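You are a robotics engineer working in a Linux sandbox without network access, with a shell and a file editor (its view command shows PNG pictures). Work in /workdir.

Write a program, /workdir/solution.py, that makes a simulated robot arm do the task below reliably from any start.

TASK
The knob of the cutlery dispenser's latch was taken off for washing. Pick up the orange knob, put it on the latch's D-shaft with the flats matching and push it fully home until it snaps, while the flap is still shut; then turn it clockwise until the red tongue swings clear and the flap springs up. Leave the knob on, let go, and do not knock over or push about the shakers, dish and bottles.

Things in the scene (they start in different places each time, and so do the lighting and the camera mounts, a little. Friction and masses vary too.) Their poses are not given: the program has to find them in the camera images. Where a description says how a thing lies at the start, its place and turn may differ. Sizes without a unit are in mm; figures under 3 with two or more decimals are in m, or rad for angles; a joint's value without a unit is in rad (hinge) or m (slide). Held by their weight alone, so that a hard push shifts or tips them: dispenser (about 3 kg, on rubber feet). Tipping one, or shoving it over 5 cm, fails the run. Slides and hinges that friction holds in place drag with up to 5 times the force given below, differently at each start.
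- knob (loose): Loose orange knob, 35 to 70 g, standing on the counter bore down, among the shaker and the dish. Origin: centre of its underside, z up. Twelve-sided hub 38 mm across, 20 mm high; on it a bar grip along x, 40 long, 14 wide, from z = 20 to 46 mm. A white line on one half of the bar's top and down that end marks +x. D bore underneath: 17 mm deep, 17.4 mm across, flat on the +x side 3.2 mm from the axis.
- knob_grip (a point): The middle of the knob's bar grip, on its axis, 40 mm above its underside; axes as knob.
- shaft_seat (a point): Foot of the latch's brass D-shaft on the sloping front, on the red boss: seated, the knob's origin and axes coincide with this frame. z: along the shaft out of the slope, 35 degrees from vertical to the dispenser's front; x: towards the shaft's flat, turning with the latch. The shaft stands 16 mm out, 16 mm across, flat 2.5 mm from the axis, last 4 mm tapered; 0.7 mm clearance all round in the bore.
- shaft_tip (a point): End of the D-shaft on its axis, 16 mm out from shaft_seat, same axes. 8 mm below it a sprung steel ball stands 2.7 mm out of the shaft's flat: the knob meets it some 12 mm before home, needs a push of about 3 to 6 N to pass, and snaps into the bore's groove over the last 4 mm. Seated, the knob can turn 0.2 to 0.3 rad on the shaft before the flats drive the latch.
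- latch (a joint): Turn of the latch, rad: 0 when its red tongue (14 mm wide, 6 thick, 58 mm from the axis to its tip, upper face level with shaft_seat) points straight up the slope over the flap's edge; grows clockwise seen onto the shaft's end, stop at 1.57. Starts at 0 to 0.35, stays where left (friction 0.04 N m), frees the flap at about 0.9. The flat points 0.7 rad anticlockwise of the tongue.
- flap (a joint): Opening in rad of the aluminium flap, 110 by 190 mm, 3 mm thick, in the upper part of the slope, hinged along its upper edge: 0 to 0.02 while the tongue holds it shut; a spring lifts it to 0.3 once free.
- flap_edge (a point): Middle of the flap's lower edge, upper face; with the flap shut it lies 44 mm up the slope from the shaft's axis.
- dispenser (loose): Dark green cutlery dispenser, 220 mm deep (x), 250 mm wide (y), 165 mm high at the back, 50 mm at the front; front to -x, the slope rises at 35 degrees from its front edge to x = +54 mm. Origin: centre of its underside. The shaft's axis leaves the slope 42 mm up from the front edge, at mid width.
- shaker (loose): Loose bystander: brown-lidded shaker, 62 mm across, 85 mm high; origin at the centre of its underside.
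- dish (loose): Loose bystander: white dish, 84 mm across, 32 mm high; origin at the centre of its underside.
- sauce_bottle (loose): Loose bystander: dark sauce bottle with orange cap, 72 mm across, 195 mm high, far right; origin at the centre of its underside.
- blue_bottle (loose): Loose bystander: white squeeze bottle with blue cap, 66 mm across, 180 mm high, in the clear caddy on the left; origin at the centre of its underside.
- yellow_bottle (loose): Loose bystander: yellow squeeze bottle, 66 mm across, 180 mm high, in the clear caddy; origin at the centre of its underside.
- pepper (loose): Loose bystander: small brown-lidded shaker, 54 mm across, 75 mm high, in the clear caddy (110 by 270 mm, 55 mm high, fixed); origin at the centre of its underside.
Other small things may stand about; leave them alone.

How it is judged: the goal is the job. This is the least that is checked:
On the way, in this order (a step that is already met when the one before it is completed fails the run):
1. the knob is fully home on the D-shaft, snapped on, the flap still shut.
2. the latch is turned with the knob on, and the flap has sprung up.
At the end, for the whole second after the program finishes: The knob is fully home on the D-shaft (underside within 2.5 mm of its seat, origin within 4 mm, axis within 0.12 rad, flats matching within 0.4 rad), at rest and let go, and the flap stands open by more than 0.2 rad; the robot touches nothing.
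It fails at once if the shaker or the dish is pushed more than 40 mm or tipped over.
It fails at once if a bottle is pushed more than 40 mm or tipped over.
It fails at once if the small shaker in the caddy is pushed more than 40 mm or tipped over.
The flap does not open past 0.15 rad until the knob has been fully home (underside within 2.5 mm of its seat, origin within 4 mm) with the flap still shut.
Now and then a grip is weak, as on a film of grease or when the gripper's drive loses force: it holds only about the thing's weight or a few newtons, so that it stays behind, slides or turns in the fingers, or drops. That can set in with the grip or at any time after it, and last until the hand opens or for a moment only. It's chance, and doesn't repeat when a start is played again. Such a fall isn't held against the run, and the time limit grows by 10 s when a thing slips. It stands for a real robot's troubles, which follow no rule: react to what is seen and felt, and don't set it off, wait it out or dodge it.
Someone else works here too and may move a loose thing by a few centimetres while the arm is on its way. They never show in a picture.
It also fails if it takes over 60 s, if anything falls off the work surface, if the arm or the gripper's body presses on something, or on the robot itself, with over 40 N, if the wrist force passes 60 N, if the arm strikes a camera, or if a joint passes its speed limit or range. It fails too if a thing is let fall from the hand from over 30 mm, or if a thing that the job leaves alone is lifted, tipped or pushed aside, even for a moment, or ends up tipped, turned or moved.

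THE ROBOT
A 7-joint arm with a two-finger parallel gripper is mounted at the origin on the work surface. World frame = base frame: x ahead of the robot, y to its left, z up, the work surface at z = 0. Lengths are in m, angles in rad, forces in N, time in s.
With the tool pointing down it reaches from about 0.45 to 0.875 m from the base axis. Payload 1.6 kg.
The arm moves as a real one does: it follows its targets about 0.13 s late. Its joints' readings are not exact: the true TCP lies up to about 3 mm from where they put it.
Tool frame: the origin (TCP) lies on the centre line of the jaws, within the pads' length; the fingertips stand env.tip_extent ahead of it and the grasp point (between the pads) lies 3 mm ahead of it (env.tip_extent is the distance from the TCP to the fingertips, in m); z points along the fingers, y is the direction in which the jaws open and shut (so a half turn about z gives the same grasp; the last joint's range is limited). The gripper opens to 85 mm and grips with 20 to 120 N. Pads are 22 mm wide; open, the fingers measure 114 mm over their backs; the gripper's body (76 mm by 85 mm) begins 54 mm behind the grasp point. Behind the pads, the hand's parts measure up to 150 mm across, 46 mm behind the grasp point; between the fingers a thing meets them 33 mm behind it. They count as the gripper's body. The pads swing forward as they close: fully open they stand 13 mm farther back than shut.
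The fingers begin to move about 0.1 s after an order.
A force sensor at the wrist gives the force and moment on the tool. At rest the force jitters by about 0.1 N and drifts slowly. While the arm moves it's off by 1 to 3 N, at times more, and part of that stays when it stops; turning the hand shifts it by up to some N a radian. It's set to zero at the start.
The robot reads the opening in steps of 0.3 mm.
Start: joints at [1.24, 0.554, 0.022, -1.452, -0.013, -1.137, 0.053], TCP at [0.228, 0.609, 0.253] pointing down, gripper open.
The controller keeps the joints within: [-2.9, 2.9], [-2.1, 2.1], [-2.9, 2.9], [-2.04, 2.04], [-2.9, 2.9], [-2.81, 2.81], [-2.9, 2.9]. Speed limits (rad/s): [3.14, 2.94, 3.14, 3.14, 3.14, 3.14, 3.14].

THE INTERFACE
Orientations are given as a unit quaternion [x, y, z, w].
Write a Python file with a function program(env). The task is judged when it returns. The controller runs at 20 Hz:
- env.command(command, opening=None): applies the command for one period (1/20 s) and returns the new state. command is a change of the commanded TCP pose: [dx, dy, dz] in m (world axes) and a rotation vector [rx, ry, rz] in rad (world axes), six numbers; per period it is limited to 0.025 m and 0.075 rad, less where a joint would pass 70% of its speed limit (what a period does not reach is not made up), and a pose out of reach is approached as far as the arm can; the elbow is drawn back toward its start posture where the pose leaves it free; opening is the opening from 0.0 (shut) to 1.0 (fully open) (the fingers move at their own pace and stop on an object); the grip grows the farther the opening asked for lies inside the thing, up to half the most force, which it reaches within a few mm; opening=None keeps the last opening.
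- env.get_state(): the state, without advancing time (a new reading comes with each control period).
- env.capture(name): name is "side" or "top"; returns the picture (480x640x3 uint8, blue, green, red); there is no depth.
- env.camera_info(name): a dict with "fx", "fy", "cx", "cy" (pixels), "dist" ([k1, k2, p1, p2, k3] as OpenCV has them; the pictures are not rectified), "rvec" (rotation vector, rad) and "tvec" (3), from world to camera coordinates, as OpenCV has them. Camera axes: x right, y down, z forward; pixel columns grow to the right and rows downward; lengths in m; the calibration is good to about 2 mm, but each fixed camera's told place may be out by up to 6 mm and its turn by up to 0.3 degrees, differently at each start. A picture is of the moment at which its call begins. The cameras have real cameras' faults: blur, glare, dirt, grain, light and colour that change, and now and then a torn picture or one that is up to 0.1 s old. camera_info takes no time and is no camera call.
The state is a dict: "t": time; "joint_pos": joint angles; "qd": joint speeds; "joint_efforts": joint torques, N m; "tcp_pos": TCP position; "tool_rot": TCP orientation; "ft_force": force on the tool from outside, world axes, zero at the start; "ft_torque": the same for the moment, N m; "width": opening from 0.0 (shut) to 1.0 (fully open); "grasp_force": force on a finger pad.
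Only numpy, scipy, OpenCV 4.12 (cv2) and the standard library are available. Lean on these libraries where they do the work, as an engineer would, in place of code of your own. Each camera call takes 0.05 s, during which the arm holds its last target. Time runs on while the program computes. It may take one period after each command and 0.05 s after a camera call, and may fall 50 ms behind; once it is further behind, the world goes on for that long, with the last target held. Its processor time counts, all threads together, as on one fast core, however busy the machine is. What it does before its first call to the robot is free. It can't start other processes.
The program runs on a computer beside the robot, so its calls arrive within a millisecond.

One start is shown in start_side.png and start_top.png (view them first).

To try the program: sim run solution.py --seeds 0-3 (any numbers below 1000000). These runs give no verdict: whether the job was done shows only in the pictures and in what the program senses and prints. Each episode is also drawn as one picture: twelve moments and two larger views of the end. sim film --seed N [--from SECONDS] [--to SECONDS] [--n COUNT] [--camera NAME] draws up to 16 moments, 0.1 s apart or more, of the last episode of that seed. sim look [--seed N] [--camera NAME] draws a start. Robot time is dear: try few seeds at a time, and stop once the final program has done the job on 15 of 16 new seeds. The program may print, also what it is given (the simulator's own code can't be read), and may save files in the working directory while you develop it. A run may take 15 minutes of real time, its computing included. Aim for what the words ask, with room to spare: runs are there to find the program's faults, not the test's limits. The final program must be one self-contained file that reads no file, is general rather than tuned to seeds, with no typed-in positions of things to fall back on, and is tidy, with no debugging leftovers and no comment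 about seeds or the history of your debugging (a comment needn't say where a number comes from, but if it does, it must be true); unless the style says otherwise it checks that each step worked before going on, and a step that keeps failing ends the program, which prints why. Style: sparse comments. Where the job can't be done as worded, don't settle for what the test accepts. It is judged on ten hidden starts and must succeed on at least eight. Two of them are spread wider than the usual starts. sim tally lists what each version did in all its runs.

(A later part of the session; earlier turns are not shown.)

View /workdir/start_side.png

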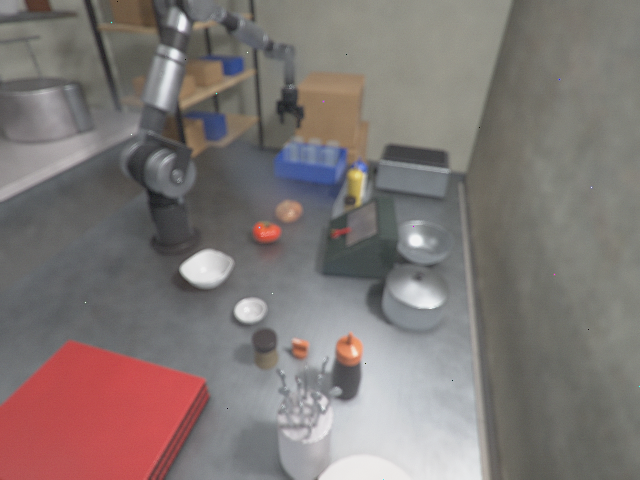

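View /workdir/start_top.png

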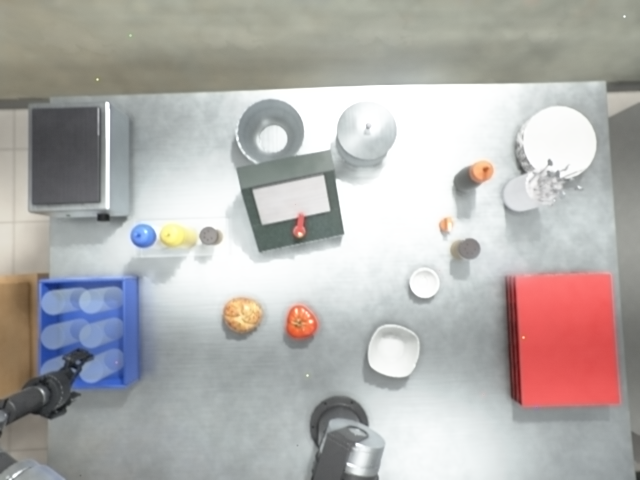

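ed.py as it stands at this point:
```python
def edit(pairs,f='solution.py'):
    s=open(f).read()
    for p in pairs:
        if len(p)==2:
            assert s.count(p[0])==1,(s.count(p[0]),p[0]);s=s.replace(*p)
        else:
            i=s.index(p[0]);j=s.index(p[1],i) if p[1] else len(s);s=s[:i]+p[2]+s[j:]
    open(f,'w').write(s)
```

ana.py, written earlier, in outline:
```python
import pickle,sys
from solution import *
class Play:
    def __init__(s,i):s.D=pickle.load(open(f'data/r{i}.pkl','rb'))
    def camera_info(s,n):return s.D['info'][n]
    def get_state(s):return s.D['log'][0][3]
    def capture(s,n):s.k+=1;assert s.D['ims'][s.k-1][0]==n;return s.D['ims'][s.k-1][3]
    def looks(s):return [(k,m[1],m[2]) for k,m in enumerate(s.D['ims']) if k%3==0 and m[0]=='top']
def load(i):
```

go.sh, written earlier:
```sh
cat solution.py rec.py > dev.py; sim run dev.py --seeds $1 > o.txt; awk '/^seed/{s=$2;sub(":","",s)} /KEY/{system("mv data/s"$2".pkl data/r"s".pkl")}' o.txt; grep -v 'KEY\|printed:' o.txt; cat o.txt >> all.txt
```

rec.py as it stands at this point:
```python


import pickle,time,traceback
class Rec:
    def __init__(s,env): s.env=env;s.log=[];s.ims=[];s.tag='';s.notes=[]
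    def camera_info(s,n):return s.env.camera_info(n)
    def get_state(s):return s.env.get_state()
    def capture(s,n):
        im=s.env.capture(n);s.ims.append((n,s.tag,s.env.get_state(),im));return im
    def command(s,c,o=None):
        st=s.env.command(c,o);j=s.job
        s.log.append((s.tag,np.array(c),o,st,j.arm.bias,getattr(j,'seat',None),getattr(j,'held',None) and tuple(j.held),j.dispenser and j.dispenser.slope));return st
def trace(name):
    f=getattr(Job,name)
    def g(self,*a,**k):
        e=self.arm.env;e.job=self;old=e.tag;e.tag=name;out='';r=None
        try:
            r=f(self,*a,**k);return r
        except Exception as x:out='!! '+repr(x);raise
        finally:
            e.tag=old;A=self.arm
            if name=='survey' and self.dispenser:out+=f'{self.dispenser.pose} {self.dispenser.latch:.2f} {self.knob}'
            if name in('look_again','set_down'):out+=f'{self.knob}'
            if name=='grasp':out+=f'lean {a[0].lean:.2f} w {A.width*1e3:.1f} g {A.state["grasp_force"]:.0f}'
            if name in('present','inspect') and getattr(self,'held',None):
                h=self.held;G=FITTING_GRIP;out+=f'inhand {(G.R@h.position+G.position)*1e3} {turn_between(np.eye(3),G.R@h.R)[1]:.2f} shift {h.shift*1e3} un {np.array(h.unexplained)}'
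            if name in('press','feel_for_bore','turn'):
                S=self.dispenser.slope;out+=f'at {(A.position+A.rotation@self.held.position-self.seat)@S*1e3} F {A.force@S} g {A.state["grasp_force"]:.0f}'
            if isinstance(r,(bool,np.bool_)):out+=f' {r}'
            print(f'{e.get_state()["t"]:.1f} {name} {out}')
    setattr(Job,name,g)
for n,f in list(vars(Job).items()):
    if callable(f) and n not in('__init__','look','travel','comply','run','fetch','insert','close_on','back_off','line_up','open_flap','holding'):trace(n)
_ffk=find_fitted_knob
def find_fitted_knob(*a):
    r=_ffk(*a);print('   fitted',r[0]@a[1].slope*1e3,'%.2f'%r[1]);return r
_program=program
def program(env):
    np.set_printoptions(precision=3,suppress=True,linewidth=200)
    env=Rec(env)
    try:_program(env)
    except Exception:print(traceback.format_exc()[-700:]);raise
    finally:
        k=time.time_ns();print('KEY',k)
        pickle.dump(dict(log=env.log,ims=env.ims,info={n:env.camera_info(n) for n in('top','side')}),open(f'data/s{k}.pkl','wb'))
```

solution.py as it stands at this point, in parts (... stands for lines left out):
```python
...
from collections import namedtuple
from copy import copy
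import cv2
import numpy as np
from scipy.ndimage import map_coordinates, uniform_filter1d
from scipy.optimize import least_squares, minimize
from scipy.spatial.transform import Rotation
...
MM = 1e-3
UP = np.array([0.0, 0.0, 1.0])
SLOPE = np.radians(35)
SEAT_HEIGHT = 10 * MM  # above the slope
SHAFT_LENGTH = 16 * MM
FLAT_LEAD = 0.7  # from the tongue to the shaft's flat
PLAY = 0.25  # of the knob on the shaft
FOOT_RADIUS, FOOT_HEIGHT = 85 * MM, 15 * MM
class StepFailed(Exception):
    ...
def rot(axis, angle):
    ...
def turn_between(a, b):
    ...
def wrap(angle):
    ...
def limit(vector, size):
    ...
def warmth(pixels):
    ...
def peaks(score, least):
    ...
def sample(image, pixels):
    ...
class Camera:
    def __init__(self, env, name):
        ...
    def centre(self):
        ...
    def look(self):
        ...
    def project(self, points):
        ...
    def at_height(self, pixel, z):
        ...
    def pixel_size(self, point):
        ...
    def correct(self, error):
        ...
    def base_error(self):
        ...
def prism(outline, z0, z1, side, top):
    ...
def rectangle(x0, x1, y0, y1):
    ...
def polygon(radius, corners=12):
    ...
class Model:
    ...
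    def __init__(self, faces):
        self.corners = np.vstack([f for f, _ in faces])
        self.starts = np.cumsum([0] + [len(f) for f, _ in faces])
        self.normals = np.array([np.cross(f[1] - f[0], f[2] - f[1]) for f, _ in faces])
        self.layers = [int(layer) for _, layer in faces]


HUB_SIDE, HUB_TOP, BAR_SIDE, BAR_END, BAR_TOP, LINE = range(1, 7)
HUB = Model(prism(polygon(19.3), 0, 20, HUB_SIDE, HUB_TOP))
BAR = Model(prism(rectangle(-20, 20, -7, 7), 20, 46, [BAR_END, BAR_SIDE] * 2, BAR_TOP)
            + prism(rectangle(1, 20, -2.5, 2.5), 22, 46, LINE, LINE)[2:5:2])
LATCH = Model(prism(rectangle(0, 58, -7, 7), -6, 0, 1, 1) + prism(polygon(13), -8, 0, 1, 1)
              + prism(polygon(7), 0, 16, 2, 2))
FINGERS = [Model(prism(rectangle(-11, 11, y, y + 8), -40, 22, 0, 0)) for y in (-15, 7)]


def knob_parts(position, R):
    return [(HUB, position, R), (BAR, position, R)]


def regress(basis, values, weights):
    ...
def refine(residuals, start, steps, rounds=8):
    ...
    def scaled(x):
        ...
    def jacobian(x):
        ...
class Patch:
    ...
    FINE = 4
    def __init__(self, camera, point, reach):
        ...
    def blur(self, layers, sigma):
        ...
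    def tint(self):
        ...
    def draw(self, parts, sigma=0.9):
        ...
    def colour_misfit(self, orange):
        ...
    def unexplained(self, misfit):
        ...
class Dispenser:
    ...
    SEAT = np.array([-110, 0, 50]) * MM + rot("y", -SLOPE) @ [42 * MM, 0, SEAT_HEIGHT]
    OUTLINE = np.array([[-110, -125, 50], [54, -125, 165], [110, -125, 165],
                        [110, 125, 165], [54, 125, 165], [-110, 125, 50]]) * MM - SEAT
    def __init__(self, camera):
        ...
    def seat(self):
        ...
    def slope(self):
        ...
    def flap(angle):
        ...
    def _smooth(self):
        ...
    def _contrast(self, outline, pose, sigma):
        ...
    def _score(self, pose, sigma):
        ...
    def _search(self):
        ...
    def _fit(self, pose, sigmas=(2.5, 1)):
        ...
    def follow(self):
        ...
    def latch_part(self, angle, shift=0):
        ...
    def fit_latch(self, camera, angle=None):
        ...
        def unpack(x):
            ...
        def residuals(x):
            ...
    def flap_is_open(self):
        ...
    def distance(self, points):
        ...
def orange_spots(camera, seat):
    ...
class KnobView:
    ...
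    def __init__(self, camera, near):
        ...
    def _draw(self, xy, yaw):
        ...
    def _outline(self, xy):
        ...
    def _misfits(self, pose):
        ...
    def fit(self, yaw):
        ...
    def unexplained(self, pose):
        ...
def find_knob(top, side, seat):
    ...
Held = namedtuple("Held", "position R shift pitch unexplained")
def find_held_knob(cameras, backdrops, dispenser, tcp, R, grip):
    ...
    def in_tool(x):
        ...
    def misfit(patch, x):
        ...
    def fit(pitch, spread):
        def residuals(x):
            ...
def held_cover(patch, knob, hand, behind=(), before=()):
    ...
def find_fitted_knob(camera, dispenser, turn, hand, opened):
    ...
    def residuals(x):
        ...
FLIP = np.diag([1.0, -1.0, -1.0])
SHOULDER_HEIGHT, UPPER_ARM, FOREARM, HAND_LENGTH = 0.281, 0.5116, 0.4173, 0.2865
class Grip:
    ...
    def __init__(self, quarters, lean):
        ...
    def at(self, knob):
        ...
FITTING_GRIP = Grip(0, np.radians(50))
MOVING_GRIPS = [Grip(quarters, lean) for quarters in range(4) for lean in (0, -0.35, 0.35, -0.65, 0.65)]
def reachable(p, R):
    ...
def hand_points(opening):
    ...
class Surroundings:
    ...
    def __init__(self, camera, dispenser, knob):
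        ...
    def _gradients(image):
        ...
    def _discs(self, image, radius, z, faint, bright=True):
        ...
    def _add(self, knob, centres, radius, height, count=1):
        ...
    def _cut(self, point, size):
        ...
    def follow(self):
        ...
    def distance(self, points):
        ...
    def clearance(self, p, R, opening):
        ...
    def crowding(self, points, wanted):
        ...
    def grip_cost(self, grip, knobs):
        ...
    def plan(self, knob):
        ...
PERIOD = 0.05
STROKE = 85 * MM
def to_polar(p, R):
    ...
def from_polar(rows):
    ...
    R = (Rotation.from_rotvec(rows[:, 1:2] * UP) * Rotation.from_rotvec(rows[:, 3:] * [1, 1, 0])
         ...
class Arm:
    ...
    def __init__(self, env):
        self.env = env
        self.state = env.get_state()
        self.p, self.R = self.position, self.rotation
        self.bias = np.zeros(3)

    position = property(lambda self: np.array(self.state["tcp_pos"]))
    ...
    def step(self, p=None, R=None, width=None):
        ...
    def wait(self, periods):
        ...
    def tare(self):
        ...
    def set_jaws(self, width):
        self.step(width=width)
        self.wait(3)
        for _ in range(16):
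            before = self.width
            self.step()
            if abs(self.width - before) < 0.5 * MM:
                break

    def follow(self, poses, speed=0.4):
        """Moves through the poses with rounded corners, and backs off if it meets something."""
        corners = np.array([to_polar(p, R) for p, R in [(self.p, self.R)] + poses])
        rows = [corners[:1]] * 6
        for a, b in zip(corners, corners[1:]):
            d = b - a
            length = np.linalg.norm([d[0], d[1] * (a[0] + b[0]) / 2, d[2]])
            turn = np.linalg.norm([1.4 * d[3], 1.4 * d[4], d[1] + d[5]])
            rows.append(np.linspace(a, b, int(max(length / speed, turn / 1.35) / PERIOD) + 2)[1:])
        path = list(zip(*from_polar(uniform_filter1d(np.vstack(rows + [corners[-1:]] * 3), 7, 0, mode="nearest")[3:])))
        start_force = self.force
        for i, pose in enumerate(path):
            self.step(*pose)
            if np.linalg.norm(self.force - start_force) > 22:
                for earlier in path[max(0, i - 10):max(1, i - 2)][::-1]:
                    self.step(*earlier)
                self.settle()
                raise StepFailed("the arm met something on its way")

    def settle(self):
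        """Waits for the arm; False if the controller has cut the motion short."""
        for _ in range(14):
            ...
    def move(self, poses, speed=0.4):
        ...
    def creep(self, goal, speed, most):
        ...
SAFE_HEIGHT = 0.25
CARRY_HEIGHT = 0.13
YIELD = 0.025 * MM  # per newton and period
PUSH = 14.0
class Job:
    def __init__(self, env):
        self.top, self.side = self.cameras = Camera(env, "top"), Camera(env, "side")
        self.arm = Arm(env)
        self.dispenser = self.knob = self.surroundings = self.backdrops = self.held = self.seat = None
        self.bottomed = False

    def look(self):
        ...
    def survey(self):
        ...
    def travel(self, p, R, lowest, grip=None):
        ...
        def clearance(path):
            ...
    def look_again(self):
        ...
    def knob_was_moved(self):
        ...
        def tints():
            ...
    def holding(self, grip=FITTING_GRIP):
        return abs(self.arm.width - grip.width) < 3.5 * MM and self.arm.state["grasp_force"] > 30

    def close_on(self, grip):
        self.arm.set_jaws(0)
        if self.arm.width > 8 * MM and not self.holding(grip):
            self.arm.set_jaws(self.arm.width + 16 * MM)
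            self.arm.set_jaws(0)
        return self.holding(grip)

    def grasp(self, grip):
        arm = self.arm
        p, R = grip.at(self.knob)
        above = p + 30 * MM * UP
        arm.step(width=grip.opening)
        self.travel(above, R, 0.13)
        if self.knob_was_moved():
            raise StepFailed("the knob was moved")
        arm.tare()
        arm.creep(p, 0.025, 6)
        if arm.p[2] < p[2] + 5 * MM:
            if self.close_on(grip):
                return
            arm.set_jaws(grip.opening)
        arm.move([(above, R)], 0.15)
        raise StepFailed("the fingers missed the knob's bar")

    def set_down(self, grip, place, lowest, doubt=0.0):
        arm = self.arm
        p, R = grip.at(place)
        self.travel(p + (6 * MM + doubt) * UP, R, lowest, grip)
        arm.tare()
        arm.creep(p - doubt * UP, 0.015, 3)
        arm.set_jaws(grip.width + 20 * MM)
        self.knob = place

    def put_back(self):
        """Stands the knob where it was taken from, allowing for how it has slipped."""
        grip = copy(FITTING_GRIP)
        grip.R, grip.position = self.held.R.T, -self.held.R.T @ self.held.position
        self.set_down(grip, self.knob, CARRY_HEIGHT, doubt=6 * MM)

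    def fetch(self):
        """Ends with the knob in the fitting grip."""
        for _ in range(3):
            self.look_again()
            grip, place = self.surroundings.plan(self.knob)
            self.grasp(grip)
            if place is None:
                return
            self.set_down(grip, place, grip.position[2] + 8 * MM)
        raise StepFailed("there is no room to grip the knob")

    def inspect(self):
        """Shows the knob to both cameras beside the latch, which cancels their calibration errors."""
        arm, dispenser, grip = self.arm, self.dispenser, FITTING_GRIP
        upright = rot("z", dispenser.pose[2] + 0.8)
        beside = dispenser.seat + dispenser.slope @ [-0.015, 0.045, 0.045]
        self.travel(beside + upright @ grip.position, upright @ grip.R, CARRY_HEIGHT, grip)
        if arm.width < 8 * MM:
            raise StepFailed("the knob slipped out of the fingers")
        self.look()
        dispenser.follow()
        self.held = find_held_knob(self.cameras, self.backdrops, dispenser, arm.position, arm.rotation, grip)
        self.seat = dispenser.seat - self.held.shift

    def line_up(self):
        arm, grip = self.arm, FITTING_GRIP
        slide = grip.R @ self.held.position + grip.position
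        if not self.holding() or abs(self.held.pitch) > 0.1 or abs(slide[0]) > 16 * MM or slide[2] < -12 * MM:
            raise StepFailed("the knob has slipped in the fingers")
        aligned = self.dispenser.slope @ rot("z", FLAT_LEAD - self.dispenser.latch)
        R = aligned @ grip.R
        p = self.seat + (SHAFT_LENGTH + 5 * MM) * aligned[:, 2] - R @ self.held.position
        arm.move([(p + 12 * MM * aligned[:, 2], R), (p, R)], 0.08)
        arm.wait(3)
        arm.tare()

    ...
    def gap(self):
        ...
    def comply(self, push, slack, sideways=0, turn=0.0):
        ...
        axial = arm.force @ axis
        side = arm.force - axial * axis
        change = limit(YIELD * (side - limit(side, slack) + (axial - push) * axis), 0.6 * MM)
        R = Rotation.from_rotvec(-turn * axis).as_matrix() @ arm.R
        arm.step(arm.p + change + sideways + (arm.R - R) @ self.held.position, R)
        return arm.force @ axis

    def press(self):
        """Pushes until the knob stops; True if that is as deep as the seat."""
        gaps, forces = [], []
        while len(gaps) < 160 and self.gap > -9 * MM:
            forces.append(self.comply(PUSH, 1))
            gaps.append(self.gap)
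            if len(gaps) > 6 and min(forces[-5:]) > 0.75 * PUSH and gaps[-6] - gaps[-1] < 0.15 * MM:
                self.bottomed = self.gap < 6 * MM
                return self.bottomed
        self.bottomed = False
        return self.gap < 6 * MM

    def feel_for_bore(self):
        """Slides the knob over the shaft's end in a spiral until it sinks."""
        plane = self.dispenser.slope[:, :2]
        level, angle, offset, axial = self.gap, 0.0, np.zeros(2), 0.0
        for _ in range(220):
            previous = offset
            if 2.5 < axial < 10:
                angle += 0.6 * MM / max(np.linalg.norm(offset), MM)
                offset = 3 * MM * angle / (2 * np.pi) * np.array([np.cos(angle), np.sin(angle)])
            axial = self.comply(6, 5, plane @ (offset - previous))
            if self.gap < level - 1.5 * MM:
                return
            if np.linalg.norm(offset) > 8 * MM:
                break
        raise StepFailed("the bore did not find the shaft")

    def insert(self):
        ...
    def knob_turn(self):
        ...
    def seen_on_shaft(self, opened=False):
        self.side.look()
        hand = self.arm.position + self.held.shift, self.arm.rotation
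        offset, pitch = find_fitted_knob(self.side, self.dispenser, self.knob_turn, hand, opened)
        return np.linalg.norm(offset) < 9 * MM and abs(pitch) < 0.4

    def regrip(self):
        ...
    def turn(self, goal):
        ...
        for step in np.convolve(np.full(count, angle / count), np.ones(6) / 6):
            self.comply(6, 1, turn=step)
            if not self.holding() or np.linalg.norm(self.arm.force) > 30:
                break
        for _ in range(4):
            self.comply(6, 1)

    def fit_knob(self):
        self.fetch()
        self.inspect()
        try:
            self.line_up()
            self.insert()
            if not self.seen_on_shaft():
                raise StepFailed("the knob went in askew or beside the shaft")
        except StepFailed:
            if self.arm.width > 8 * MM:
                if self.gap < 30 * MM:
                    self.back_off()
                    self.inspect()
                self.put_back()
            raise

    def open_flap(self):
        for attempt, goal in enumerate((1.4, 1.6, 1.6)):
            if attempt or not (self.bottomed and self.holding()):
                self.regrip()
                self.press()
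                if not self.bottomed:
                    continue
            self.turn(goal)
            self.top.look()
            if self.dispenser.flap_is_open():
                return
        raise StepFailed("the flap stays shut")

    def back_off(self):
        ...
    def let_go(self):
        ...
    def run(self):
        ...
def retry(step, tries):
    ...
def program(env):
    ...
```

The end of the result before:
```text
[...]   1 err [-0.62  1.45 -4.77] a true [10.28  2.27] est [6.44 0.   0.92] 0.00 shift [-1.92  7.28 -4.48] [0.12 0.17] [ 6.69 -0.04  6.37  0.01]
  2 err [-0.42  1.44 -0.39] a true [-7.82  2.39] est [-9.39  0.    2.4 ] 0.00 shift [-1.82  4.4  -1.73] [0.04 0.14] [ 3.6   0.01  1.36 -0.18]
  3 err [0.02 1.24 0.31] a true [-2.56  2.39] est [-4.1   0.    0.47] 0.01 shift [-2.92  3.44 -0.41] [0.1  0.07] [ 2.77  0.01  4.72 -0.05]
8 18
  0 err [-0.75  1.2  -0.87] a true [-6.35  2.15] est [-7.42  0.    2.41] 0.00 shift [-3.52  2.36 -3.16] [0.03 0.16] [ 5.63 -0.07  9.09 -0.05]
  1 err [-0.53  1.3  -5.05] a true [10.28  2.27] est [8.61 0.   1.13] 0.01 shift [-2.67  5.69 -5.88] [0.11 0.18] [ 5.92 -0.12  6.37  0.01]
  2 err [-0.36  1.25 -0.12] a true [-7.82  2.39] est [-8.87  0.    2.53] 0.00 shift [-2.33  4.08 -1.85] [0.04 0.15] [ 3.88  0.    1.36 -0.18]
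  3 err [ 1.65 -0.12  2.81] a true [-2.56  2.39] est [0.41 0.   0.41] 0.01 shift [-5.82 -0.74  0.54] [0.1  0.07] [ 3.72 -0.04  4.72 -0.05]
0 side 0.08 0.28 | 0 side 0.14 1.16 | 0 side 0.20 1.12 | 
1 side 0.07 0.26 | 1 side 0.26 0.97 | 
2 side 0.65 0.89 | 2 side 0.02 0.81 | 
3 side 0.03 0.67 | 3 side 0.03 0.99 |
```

```bash
cd /workdir; python3 - <<'E'
from ed import edit
edit([
("FINGERS = [Model(prism(rectangle(-11, 11, y, y + 8), -40, 22, 0, 0)) for y in (-15, 7)]","# Drawn a little small: hiding too much biases a fit, hiding too little hardly does.\nFINGERS = [Model(prism(rectangle(-9, 9, y, y + 7), -40, 20, 0, 0)) for y in (-14, 7)]"),
("        self.bias = np.zeros(3)\n","        self.bias = np.zeros(3)\n        self.carrying = False\n"),
('''* STROKE)

''','''* STROKE)
    gripping = property(lambda self: self.width > 8 * MM and self.state["grasp_force"] > 30)

'''),
('''            if abs(self.width - before) < 0.5 * MM:
                break
''','''            if abs(self.width - before) < 0.5 * MM:
                break
        self.carrying = width == 0 and self.gripping
'''),
('''                raise StepFailed("the arm met something on its way")
''','''                raise StepFailed("the arm met something on its way")
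            if self.carrying and not self.gripping:
                self.settle()
                raise StepFailed("the grip gave way")
'''),
("        self.bottomed = False\n\n    def look","        self.grip = self.touch_gap = None\n        self.bottomed = self.missed = False\n\n    def look"),
('self.arm.state["grasp_force"] > 30','self.arm.gripping'),
('    def grasp(self','    def fetch','''    def grasp(self, grip):
        arm = self.arm
        again, self.missed = self.missed, True
        opening = grip.opening + 10 * MM * again
        p, R = grip.at(self.knob)
        above = p + 30 * MM * UP
        arm.step(width=opening)
        self.travel(above, R, CARRY_HEIGHT)
        if not again and self.knob_was_moved():
            raise StepFailed("the knob was moved")
        arm.tare()
        arm.creep(p, 0.025, 6)
        if arm.p[2] < p[2] + 5 * MM:
            if self.close_on(grip):
                self.grip, self.held, self.missed = grip, None, False
                return
            arm.set_jaws(opening)
        arm.move([(above, R)], 0.15)
        raise StepFailed("the fingers missed the knob's bar")

    def lower_and_open(self, height):
        arm = self.arm
        arm.tare()
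        arm.creep(np.r_[arm.p[:2], height], 0.018, 3)
        arm.set_jaws(self.grip.width + 20 * MM)
        self.grip = None

    def set_down(self, place, doubt=0.0):
        p, R = self.grip.at(place)
        self.travel(p + (6 * MM + doubt) * UP, R, p[2] + 8 * MM + doubt, self.grip)
        self.lower_and_open(p[2] - min(doubt, 3 * MM))
        self.knob = place

    def put_back(self):
        """Stands the knob on the counter again, allowing for how it has slipped."""
        arm = self.arm
        arm.carrying = False
        if self.held is not None and self.gap < 30 * MM:
            self.back_off()
            self.inspect()
        if arm.width < 8 * MM:
            self.grip = None
        elif self.held is not None:
            self.grip = copy(self.grip)
            self.grip.R, self.grip.position = self.held.R.T, -self.held.R.T @ self.held.position
            self.set_down(self.knob, doubt=10 * MM)
        elif arm.p[2] < self.grip.position[2] + 12 * MM or np.linalg.norm(arm.p[:2] - self.knob[:2]) < 15 * MM:
            self.lower_and_open(self.grip.position[2])
        else:
            self.set_down(self.knob, doubt=18 * MM)

'''),
("            self.set_down(grip, place, grip.position[2] + 8 * MM)","            self.set_down(place)"),
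('''        if arm.width < 8 * MM:
            raise StepFailed("the knob slipped out of the fingers")
''',''),
("(SHAFT_LENGTH + 5 * MM)","(SHAFT_LENGTH + 7 * MM)"),
('''        arm.move([(p + 12 * MM * aligned[:, 2], R), (p, R)], 0.08)
''','''        arm.move([(p + 12 * MM * aligned[:, 2], R), (p, R)], 0.08)
        self.touch_gap = -np.inf
'''),
('    def press','    def feel_for','''    def press(self):
        """Pushes until the knob stops; True if it has come as far as the seat."""
        gaps, forces = [], []
        self.bottomed = False
        while not self.bottomed and len(gaps) < 170 and self.gap > -11 * MM:
            forces.append(self.comply(PUSH, 1))
            gaps.append(self.gap)
            if forces[-1] > 2:
                self.touch_gap = max(self.touch_gap, self.gap)
            self.bottomed = len(gaps) > 6 and min(forces[-5:]) > 0.75 * PUSH and gaps[-6] - gaps[-1] < 0.15 * MM
        return self.gap < (9 if self.touch_gap - self.gap > 7 * MM else 4) * MM

'''),
('    def fit_knob','    def open_flap','''    def fit_knob(self):
        if self.grip is not None:
            self.put_back()
        self.fetch()
        self.inspect()
        self.line_up()
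        self.insert()
        if not self.seen_on_shaft():
            raise StepFailed("the knob went in askew or beside the shaft")

'''),
("np.linalg.norm(offset) < 9 * MM and","np.linalg.norm(offset) < (13 if opened else 10) * MM and"),
])
edit([("'close_on',","'close_on','fit_knob','lower_and_open','let_go',"),("            print(f'{e.get_state()","            if not(name=='knob_was_moved' and r is False or name=='seen_on_shaft' and r):print(f'{e.get_state()")],'rec.py')
E
sh go.sh 8-13
```

```text
seed 8: ran (36.23 s, 1.97 s of it while the program computed)
  peaks (forces smoothed over 0.04 s; joint_speed as a share of its limit): {'wrist_N': 13.57, 'joint_speed': 0.51}; upsets: ['knob was moved 16 mm at 5.5 s']
    1.0 survey [0.512 0.113 0.169] 0.30 [ 0.536 -0.367  0.024]
    5.0 look_again [ 0.536 -0.367  0.032]
    6.4 knob_was_moved  True
    6.4 grasp !! StepFailed('the knob was moved')lean 0.00 w 42.0 g 0
    Trying again: the knob was moved
    7.8 look_again [ 0.545 -0.354  0.012]
    11.2 grasp lean -0.65 w 12.5 g 63
    14.3 set_down [ 0.515 -0.384 -1.541]
    16.3 look_again [ 0.51  -0.389  4.72 ]
    20.4 grasp lean 0.87 w 12.8 g 60
    24.3 inspect inhand [-1.679  0.    -0.34 ] -0.00 shift [-5.312  0.891 -2.196] un [0.048 0.061]
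    29.9 press at [ 0.328  0.394 -0.694] F [ 2.425  1.782 13.663] g 62 True
       fitted [ 1.981  0.572 -0.754] -0.01
    32.8 turn at [-1.875  0.517 -0.62 ] F [-1.221 -0.746  7.897] g 61
       fitted [-0.098 -1.129 -2.127] -0.02
    Done: the knob is on the shaft and the flap is open
seed 9: ran (36.89 s, 2.14 s of it while the program computed)
  peaks (forces smoothed over 0.04 s; joint_speed as a share of its limit): {'wrist_N': 13.19, 'joint_speed': 0.32}; upsets: ['knob was moved 22 mm at 5.2 s']
    1.2 survey [0.555 0.043 0.167] 0.27 [ 0.47  -0.101  3.188]
    4.6 look_again [ 0.47  -0.101  3.099]
    6.0 knob_was_moved  True
    6.0 grasp !! StepFailed('the knob was moved')lean 0.35 w 67.9 g 0
    Trying again: the knob was moved
    7.7 look_again [ 0.451 -0.111  3.187]
    10.9 grasp lean 0.35 w 38.5 g 59
    14.0 set_down [ 0.451 -0.111 -1.442]
    16.8 look_again [ 0.448 -0.11   4.895]
    20.8 grasp lean 0.87 w 12.8 g 60
    24.5 inspect inhand [-0.094  0.     0.726] 0.00 shift [-4.959 -0.379 -5.522] un [0.082 0.255]
    30.6 press at [-1.697 -0.374 -2.32 ] F [ 0.856  2.247 13.647] g 61 True
       fitted [ 3.222 -0.671 -4.354] -0.01
    33.5 turn at [-4.352 -0.318 -2.448] F [-1.204 -0.62  11.716] g 61
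       fitted [ 4.216  0.469 -3.068] -0.29
    Done: the knob is on the shaft and the flap is open
seed 10: ran (34.88 s, 1.82 s of it while the program computed)
  peaks (forces smoothed over 0.04 s; joint_speed as a share of its limit): {'wrist_N': 16.18, 'joint_speed': 0.39}
    1.0 survey [ 0.528  0.058 -0.141] 0.17 [ 0.607 -0.343  3.097]
    5.1 look_again [ 0.607 -0.344  3.073]
    8.4 grasp lean 0.00 w 12.8 g 61
    12.1 set_down [ 0.607 -0.254  0.204]
    15.9 look_again [ 0.595 -0.254  0.201]
    19.8 grasp lean 0.87 w 12.8 g 59
    22.6 inspect inhand [4.583 0.    2.575] 0.00 shift [-4.554  0.986 -3.079] un [0.05  0.207]
    28.3 press at [-0.035  0.466 -0.389] F [ 1.079  1.44  13.937] g 61 True
       fitted [3.113 2.893 1.036] -0.09
    31.4 turn at [-2.38  1.12 -0.35] F [-1.23   1.346  6.784] g 60
       fitted [0.012 0.796 2.102] -0.08
    Done: the knob is on the shaft and the flap is open
seed 11: ran (31.11 s, 1.66 s of it while the program computed)
  peaks (forces smoothed over 0.04 s; joint_speed as a share of its limit): {'wrist_N': 13.26, 'joint_speed': 0.28}
    1.0 survey [ 0.499  0.102 -0.276] 0.05 [ 0.531 -0.15   4.917]
    4.5 look_again [ 0.531 -0.15   4.903]
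    7.9 grasp lean 0.35 w 12.5 g 62
    9.8 set_down [ 0.471 -0.09  -1.388]
    11.4 look_again [ 0.47  -0.091  5.   ]
    15.3 grasp lean 0.87 w 12.8 g 60
    18.8 inspect inhand [-0.021  0.     0.177] 0.00 shift [-3.473  3.351 -0.874] un [0.048 0.084]
    24.4 press at [1.374 2.376 1.221] F [ 0.745  1.284 13.599] g 61 True
       fitted [1.145 1.571 1.446] 0.02
    27.7 turn at [-1.539  1.874  1.372] F [-1.683 -4.92   8.213] g 61
       fitted [ 0.585 -0.648 -3.954] 0.05
    Done: the knob is on the shaft and the flap is open
seed 12: ran (35.15 s, 1.95 s of it while the program computed)
  peaks (forces smoothed over 0.04 s; joint_speed as a share of its limit): {'wrist_N': 19.09, 'joint_speed': 0.66}
    1.1 survey [ 0.504  0.138 -0.197] 0.13 [ 0.683 -0.203  2.449]
    5.1 look_again [ 0.688 -0.457 -0.293]
    9.4 knob_was_moved  True
    9.4 grasp !! StepFailed('the knob was moved')lean 0.35 w 67.9 g 0
    Trying again: the knob was moved
    11.5 look_again [ 0.683 -0.203  2.468]
    18.7 grasp lean 0.87 w 12.8 g 61
    22.8 inspect inhand [-4.691  0.     0.167] 0.00 shift [-5.149  0.289 -1.512] un [0.036 0.101]
    28.6 press at [ 2.12   0.311 -1.392] F [ 4.689  2.602 19.455] g 63 True
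       fitted [ 2.299  1.173 -1.966] 0.01
    31.8 turn at [-0.512  0.185 -1.29 ] F [-1.818 -0.771  6.388] g 61
       fitted [-0.921 -1.835 -2.912] 0.01
    Done: the knob is on the shaft and the flap is open
seed 13: ran (36.24 s, 1.69 s of it while the program computed)
  peaks (forces smoothed over 0.04 s; joint_speed as a share of its limit): {'wrist_N': 14.29, 'joint_speed': 0.39}; upsets: ['knob was moved 32 mm at 4.2 s']
    1.1 survey [0.488 0.113 0.181] 0.20 [ 0.522 -0.419  2.599]
    5.2 look_again [ 0.505 -0.446  2.59 ]
    8.5 grasp lean 0.00 w 12.8 g 60
    11.7 set_down [ 0.505 -0.446 -1.624]
    15.5 look_again [ 0.501 -0.44   4.659]
    19.7 grasp lean 0.87 w 12.8 g 60
    23.7 inspect inhand [1.059 0.    1.618] 0.00 shift [-5.746  3.253 -7.031] un [0.132 0.183]
    29.8 press at [-1.693  2.065 -2.381] F [ 2.063  2.669 13.886] g 62 True
       fitted [ 2.874 -0.762 -3.94 ] -0.09
    32.8 turn at [-4.316  0.753 -2.183] F [-2.799 -2.259  5.917] g 60
       fitted [ 2.807 -1.671 -5.636] -0.15
    Done: the knob is on the shaft and the flap is open
seed 8 drawn, picture: /workdir/pics/film_51_8.png
seed 9 drawn, picture: /workdir/pics/film_51_9.png
seed 10 drawn, picture: /workdir/pics/film_51_10.png
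seed 11 drawn, picture: /workdir/pics/film_51_11.png
seed 12 drawn, picture: /workdir/pics/film_51_12.png
seed 13 drawn, picture: /workdir/pics/film_51_13.png
6 run
```

```bash
cd /workdir; cat > a6.py <<'E'
from ana import *
e,j=load(sys.argv[1]);T=[]
for k,tag,s in e.looks():
  if tag in('survey','look_again'):
    e.k=k;j.look();im=np.clip(j.top.image*110,0,255).astype(np.uint8)
    for p in orange_spots(j.top,j.dispenser.seat):
        v=KnobView(j.top,p);f=min((v.fit(y*.785) for y in range(8)),key=lambda f:f[0]);print(tag,s['t'],p,v.unexplained(f[1]),v.patch.tint().max());cv2.circle(im,tuple(map(int,j.top.project(p))),14,(0,255,0))
    T.append(im)
cv2.imwrite('z.png',np.hstack(T[-3:]))
E
python3 a6.py 12; python3 ana.py log 12 11.5 19 5;python3 ana.py log 12 27 28.7 1
```

View /workdir/z.png

```text
survey 0.05 [ 0.68 -0.2   0.02] 0.035414185975173484 0.49112762661476267
survey 0.05 [0.55 0.33 0.02] 0.24355821705012637 0.07556106665156988
look_again 4.3833 [ 0.69 -0.46  0.02] 0.020237989676524237 0.6982296828001724
look_again 4.3833 [ 0.68 -0.2   0.02] 0.03444848367646661 0.524214803925709
look_again 4.3833 [0.55 0.33 0.02] 0.2788774687079621 0.08306591501325845
look_again 10.9333 [ 0.68 -0.2   0.02] 0.03570149820024531 0.5087688166884833
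look_again 10.9333 [ 0.69 -0.44  0.02] 0.27250027072274186 0.5012626633728499
look_again 10.9333 [0.55 0.33 0.02] 0.2664062492128784 0.07983098290058191
11.59 grasp [ 585.56 -418.83  250.29] [1.52 0.39 0.55] w 67.9 g 0.0 [-0.54  0.71 -0.07 -1.2   0.05 -1.24  1.28]
11.84 grasp [ 586.91 -416.88  249.36] [ 0.19 -0.46 -0.18] w 52.1 g 0.0 [-0.55  0.7  -0.06 -1.22  0.03 -1.22  1.24]
12.09 grasp [ 593.03 -406.85  247.35] [2.34 0.51 0.51] w 52.1 g 0.0 [-0.55  0.66 -0.01 -1.28 -0.02 -1.14  1.06]
12.34 grasp [ 601.96 -391.94  245.  ] [ 1.77  0.95 -1.27] w 52.1 g 0.0 [-0.54  0.62  0.04 -1.36 -0.09 -1.05  0.82]
12.59 grasp [ 610.71 -376.58  242.09] [0.3  3.53 0.82] w 52.1 g 0.0 [-0.53  0.59  0.08 -1.44 -0.16 -0.95  0.58]
12.84 grasp [ 619.08 -361.05  239.19] [-0.44  0.58  1.71] w 52.1 g 0.0 [-0.52  0.56  0.11 -1.51 -0.23 -0.86  0.35]
13.09 grasp [ 627.05 -345.35  236.3 ] [0.61 0.64 1.1 ] w 52.1 g 0.0 [-0.5   0.54  0.13 -1.59 -0.31 -0.77  0.13]
13.34 grasp [ 634.63 -329.49  233.41] [ 1.48  2.01 -0.99] w 52.1 g 0.0 [-0.47  0.52  0.14 -1.65 -0.41 -0.68 -0.07]
13.59 grasp [ 642.73 -312.04  230.42] [ 1.38  0.93 -0.94] w 52.1 g 0.0 [-0.43  0.5   0.13 -1.72 -0.51 -0.59 -0.26]
13.84 grasp [ 649.44 -295.96  227.54] [-0.43 -0.52  1.3 ] w 52.1 g 0.0 [-0.38  0.5   0.1  -1.78 -0.63 -0.5  -0.43]
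14.09 grasp [ 655.94 -279.66  225.94] [1.49 0.47 1.06] w 52.1 g 0.0 [-0.3   0.5   0.03 -1.83 -0.78 -0.41 -0.57]
14.34 grasp [ 662.04 -263.19  223.4 ] [-0.5  -1.67 -0.42] w 52.1 g 0.0 [-0.19  0.51 -0.08 -1.87 -0.95 -0.31 -0.67]
14.59 grasp [ 668.03 -246.53  220.54] [ 0.56 -0.34  0.67] w 52.1 g 0.0 [-0.02  0.56 -0.29 -1.9  -1.17 -0.19 -0.71]
14.84 grasp [ 668.76 -234.81  212.86] [-0.03 -1.18  0.94] w 52.1 g 0.0 [ 0.28  0.73 -0.73 -1.89 -1.27  0.08 -0.73]
15.09 grasp [ 675.12 -214.63  206.62] [-0.31 -0.27  0.74] w 52.1 g 0.0 [ 0.48  0.96 -1.02 -1.9  -1.06  0.31 -1.03]
15.34 grasp [ 678.8  -204.13  171.85] [-0.33  0.02  0.71] w 52.1 g 0.0 [ 0.54  1.14 -1.1  -1.92 -0.81  0.44 -1.31]
15.59 grasp [ 677.89 -201.72   95.91] [ 0.85  0.13 -1.28] w 52.1 g 0.0 [ 0.53  1.27 -1.02 -1.92 -0.53  0.47 -1.52]
15.84 grasp [ 677.57 -202.19   72.3 ] [-0.01 -0.95  0.18] w 52.1 g 0.0 [ 0.5   1.26 -0.94 -1.91 -0.38  0.44 -1.68]
16.09 grasp [ 678.45 -202.01   73.89] [ 0.28 -0.42  0.58] w 52.1 g 0.0 [ 0.48  1.21 -0.88 -1.91 -0.28  0.4  -1.82]
16.34 grasp [ 678.43 -202.02   73.85] [ 0.5 -0.5  0.9] w 52.1 g 0.0 [ 0.46  1.17 -0.84 -1.9  -0.2   0.38 -1.94]
16.59 grasp [ 678.89 -201.56   74.6 ] [ 0.57 -0.48  0.53] w 52.1 g 0.0 [ 0.45  1.15 -0.8  -1.9  -0.12  0.36 -2.04]
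16.84 grasp [ 679.49 -200.72   75.38] [ 0.53 -0.77  0.69] w 52.1 g 0.0 [ 0.44  1.13 -0.78 -1.89 -0.06  0.35 -2.14]
17.09 grasp [ 679.81 -200.75   73.97] [-0.08  0.2  -0.47] w 52.1 g 0.0 [ 0.43  1.11 -0.75 -1.89  0.    0.35 -2.22]
17.34 grasp [ 679.82 -201.11   67.44] [-0.3   0.66 -0.25] w 52.1 g 0.0 [ 0.41  1.11 -0.73 -1.88  0.06  0.34 -2.28]
17.59 grasp [ 679.78 -201.24   61.33] [ 0.13  0.65 -0.11] w 52.1 g 0.0 [ 0.4   1.11 -0.7  -1.88  0.11  0.35 -2.34]
17.84 grasp [ 679.98 -201.18   55.25] [-1.02 -0.11 -0.7 ] w 52.1 g 0.0 [ 0.39  1.11 -0.68 -1.88  0.15  0.35 -2.39]
18.09 grasp [ 680.22 -201.1    49.52] [-0.36  0.11 -0.4 ] w 52.1 g 0.0 [ 0.38  1.11 -0.67 -1.87  0.19  0.36 -2.43]
18.34 grasp [ 679.78 -201.27   45.43] [-0.06  0.42 -0.16] w 52.1 g 0.0 [ 0.37  1.1  -0.65 -1.87  0.22  0.36 -2.47]
18.59 grasp [ 680.47 -201.06   46.35] [0.01 0.49 0.19] w 16.4 g 0.1 [ 0.36  1.09 -0.64 -1.87  0.25  0.36 -2.5 ]
18.84 inspect [ 679.77 -201.03   47.95] [ 0.33  0.75 -1.43] w 12.8 g 60.8 [ 0.36  1.08 -0.63 -1.87  0.26  0.35 -2.53]
27.00 press [2.11 0.51 6.  ] [4.91 3.14 2.35] w 12.8 g 62
27.05 press [2.13 0.52 5.72] [5.35 3.18 2.34] w 12.8 g 62
27.10 press [2.14 0.54 5.43] [4.48 3.53 2.13] w 12.8 g 62
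27.15 press [2.15 0.55 5.14] [4.56 3.03 2.43] w 12.8 g 62
27.20 press [2.16 0.57 4.86] [4.12 3.21 2.07] w 12.8 g 62
27.25 press [2.15 0.56 4.62] [4.17 3.12 1.49] w 12.8 g 62
27.30 press [2.16 0.56 4.39] [4.61 2.76 1.69] w 12.8 g 62
27.35 press [2.17 0.55 4.15] [4.1  3.45 1.56] w 12.8 g 62
27.40 press [2.18 0.55 3.89] [4.19 2.97 1.32] w 12.8 g 62
27.45 press [2.19 0.55 3.62] [3.72 2.94 1.88] w 12.8 g 62
27.50 press [2.2  0.54 3.34] [3.52 3.02 1.34] w 12.8 g 62
27.55 press [2.21 0.54 3.05] [3.17 2.6  0.96] w 12.8 g 61
27.60 press [2.23 0.53 2.78] [2.76 2.33 1.01] w 12.8 g 61
27.65 press [2.24 0.53 2.51] [2.22 2.17 0.54] w 12.8 g 61
27.70 press [2.25 0.53 2.23] [1.73 2.11 0.83] w 12.8 g 61
27.75 press [2.27 0.52 1.96] [1.72 1.82 0.43] w 12.8 g 61
27.80 press [2.28 0.52 1.7 ] [1.17 1.63 0.58] w 12.8 g 61
27.85 press [2.3  0.51 1.44] [0.95 1.62 0.12] w 12.8 g 61
27.90 press [2.32 0.5  1.18] [0.23 0.72 0.12] w 12.8 g 61
27.95 press [2.34 0.49 0.93] [-0.14  0.78  0.12] w 12.8 g 61
28.00 press [2.36 0.47 0.68] [-0.14  0.41  0.35] w 12.8 g 61
28.05 press [2.37 0.46 0.44] [-0.78  0.08  0.06] w 12.8 g 61
28.10 press [2.39 0.46 0.2 ] [-1.17 -0.17  0.4 ] w 12.8 g 61
28.15 press [ 2.41  0.46 -0.03] [-1.48  0.14  0.4 ] w 12.8 g 61
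28.20 press [ 2.41  0.45 -0.31] [-1.58  0.04  0.83] w 12.8 g 61
28.25 press [ 2.38  0.4  -0.64] [-1.27 -0.1   0.86] w 12.8 g 61
28.30 press [ 2.39  0.42 -1.11] [-1.01 -0.07  1.76] w 12.8 g 61
28.35 press [ 2.29  0.37 -1.25] [0.75 0.89 9.93] w 12.8 g 62
28.40 press [ 2.25  0.35 -1.3 ] [ 1.66  1.61 12.59] w 12.8 g 62
28.45 press [ 2.2   0.34 -1.33] [ 2.91  1.97 15.63] w 12.8 g 63
28.50 press [ 2.16  0.32 -1.36] [ 3.47  2.41 17.59] w 12.8 g 63
28.55 press [ 2.13  0.31 -1.38] [ 4.4   2.51 19.34] w 12.8 g 63
28.60 press [ 2.12  0.31 -1.39] [ 4.69  2.6  19.46] w 12.8 g 63
```

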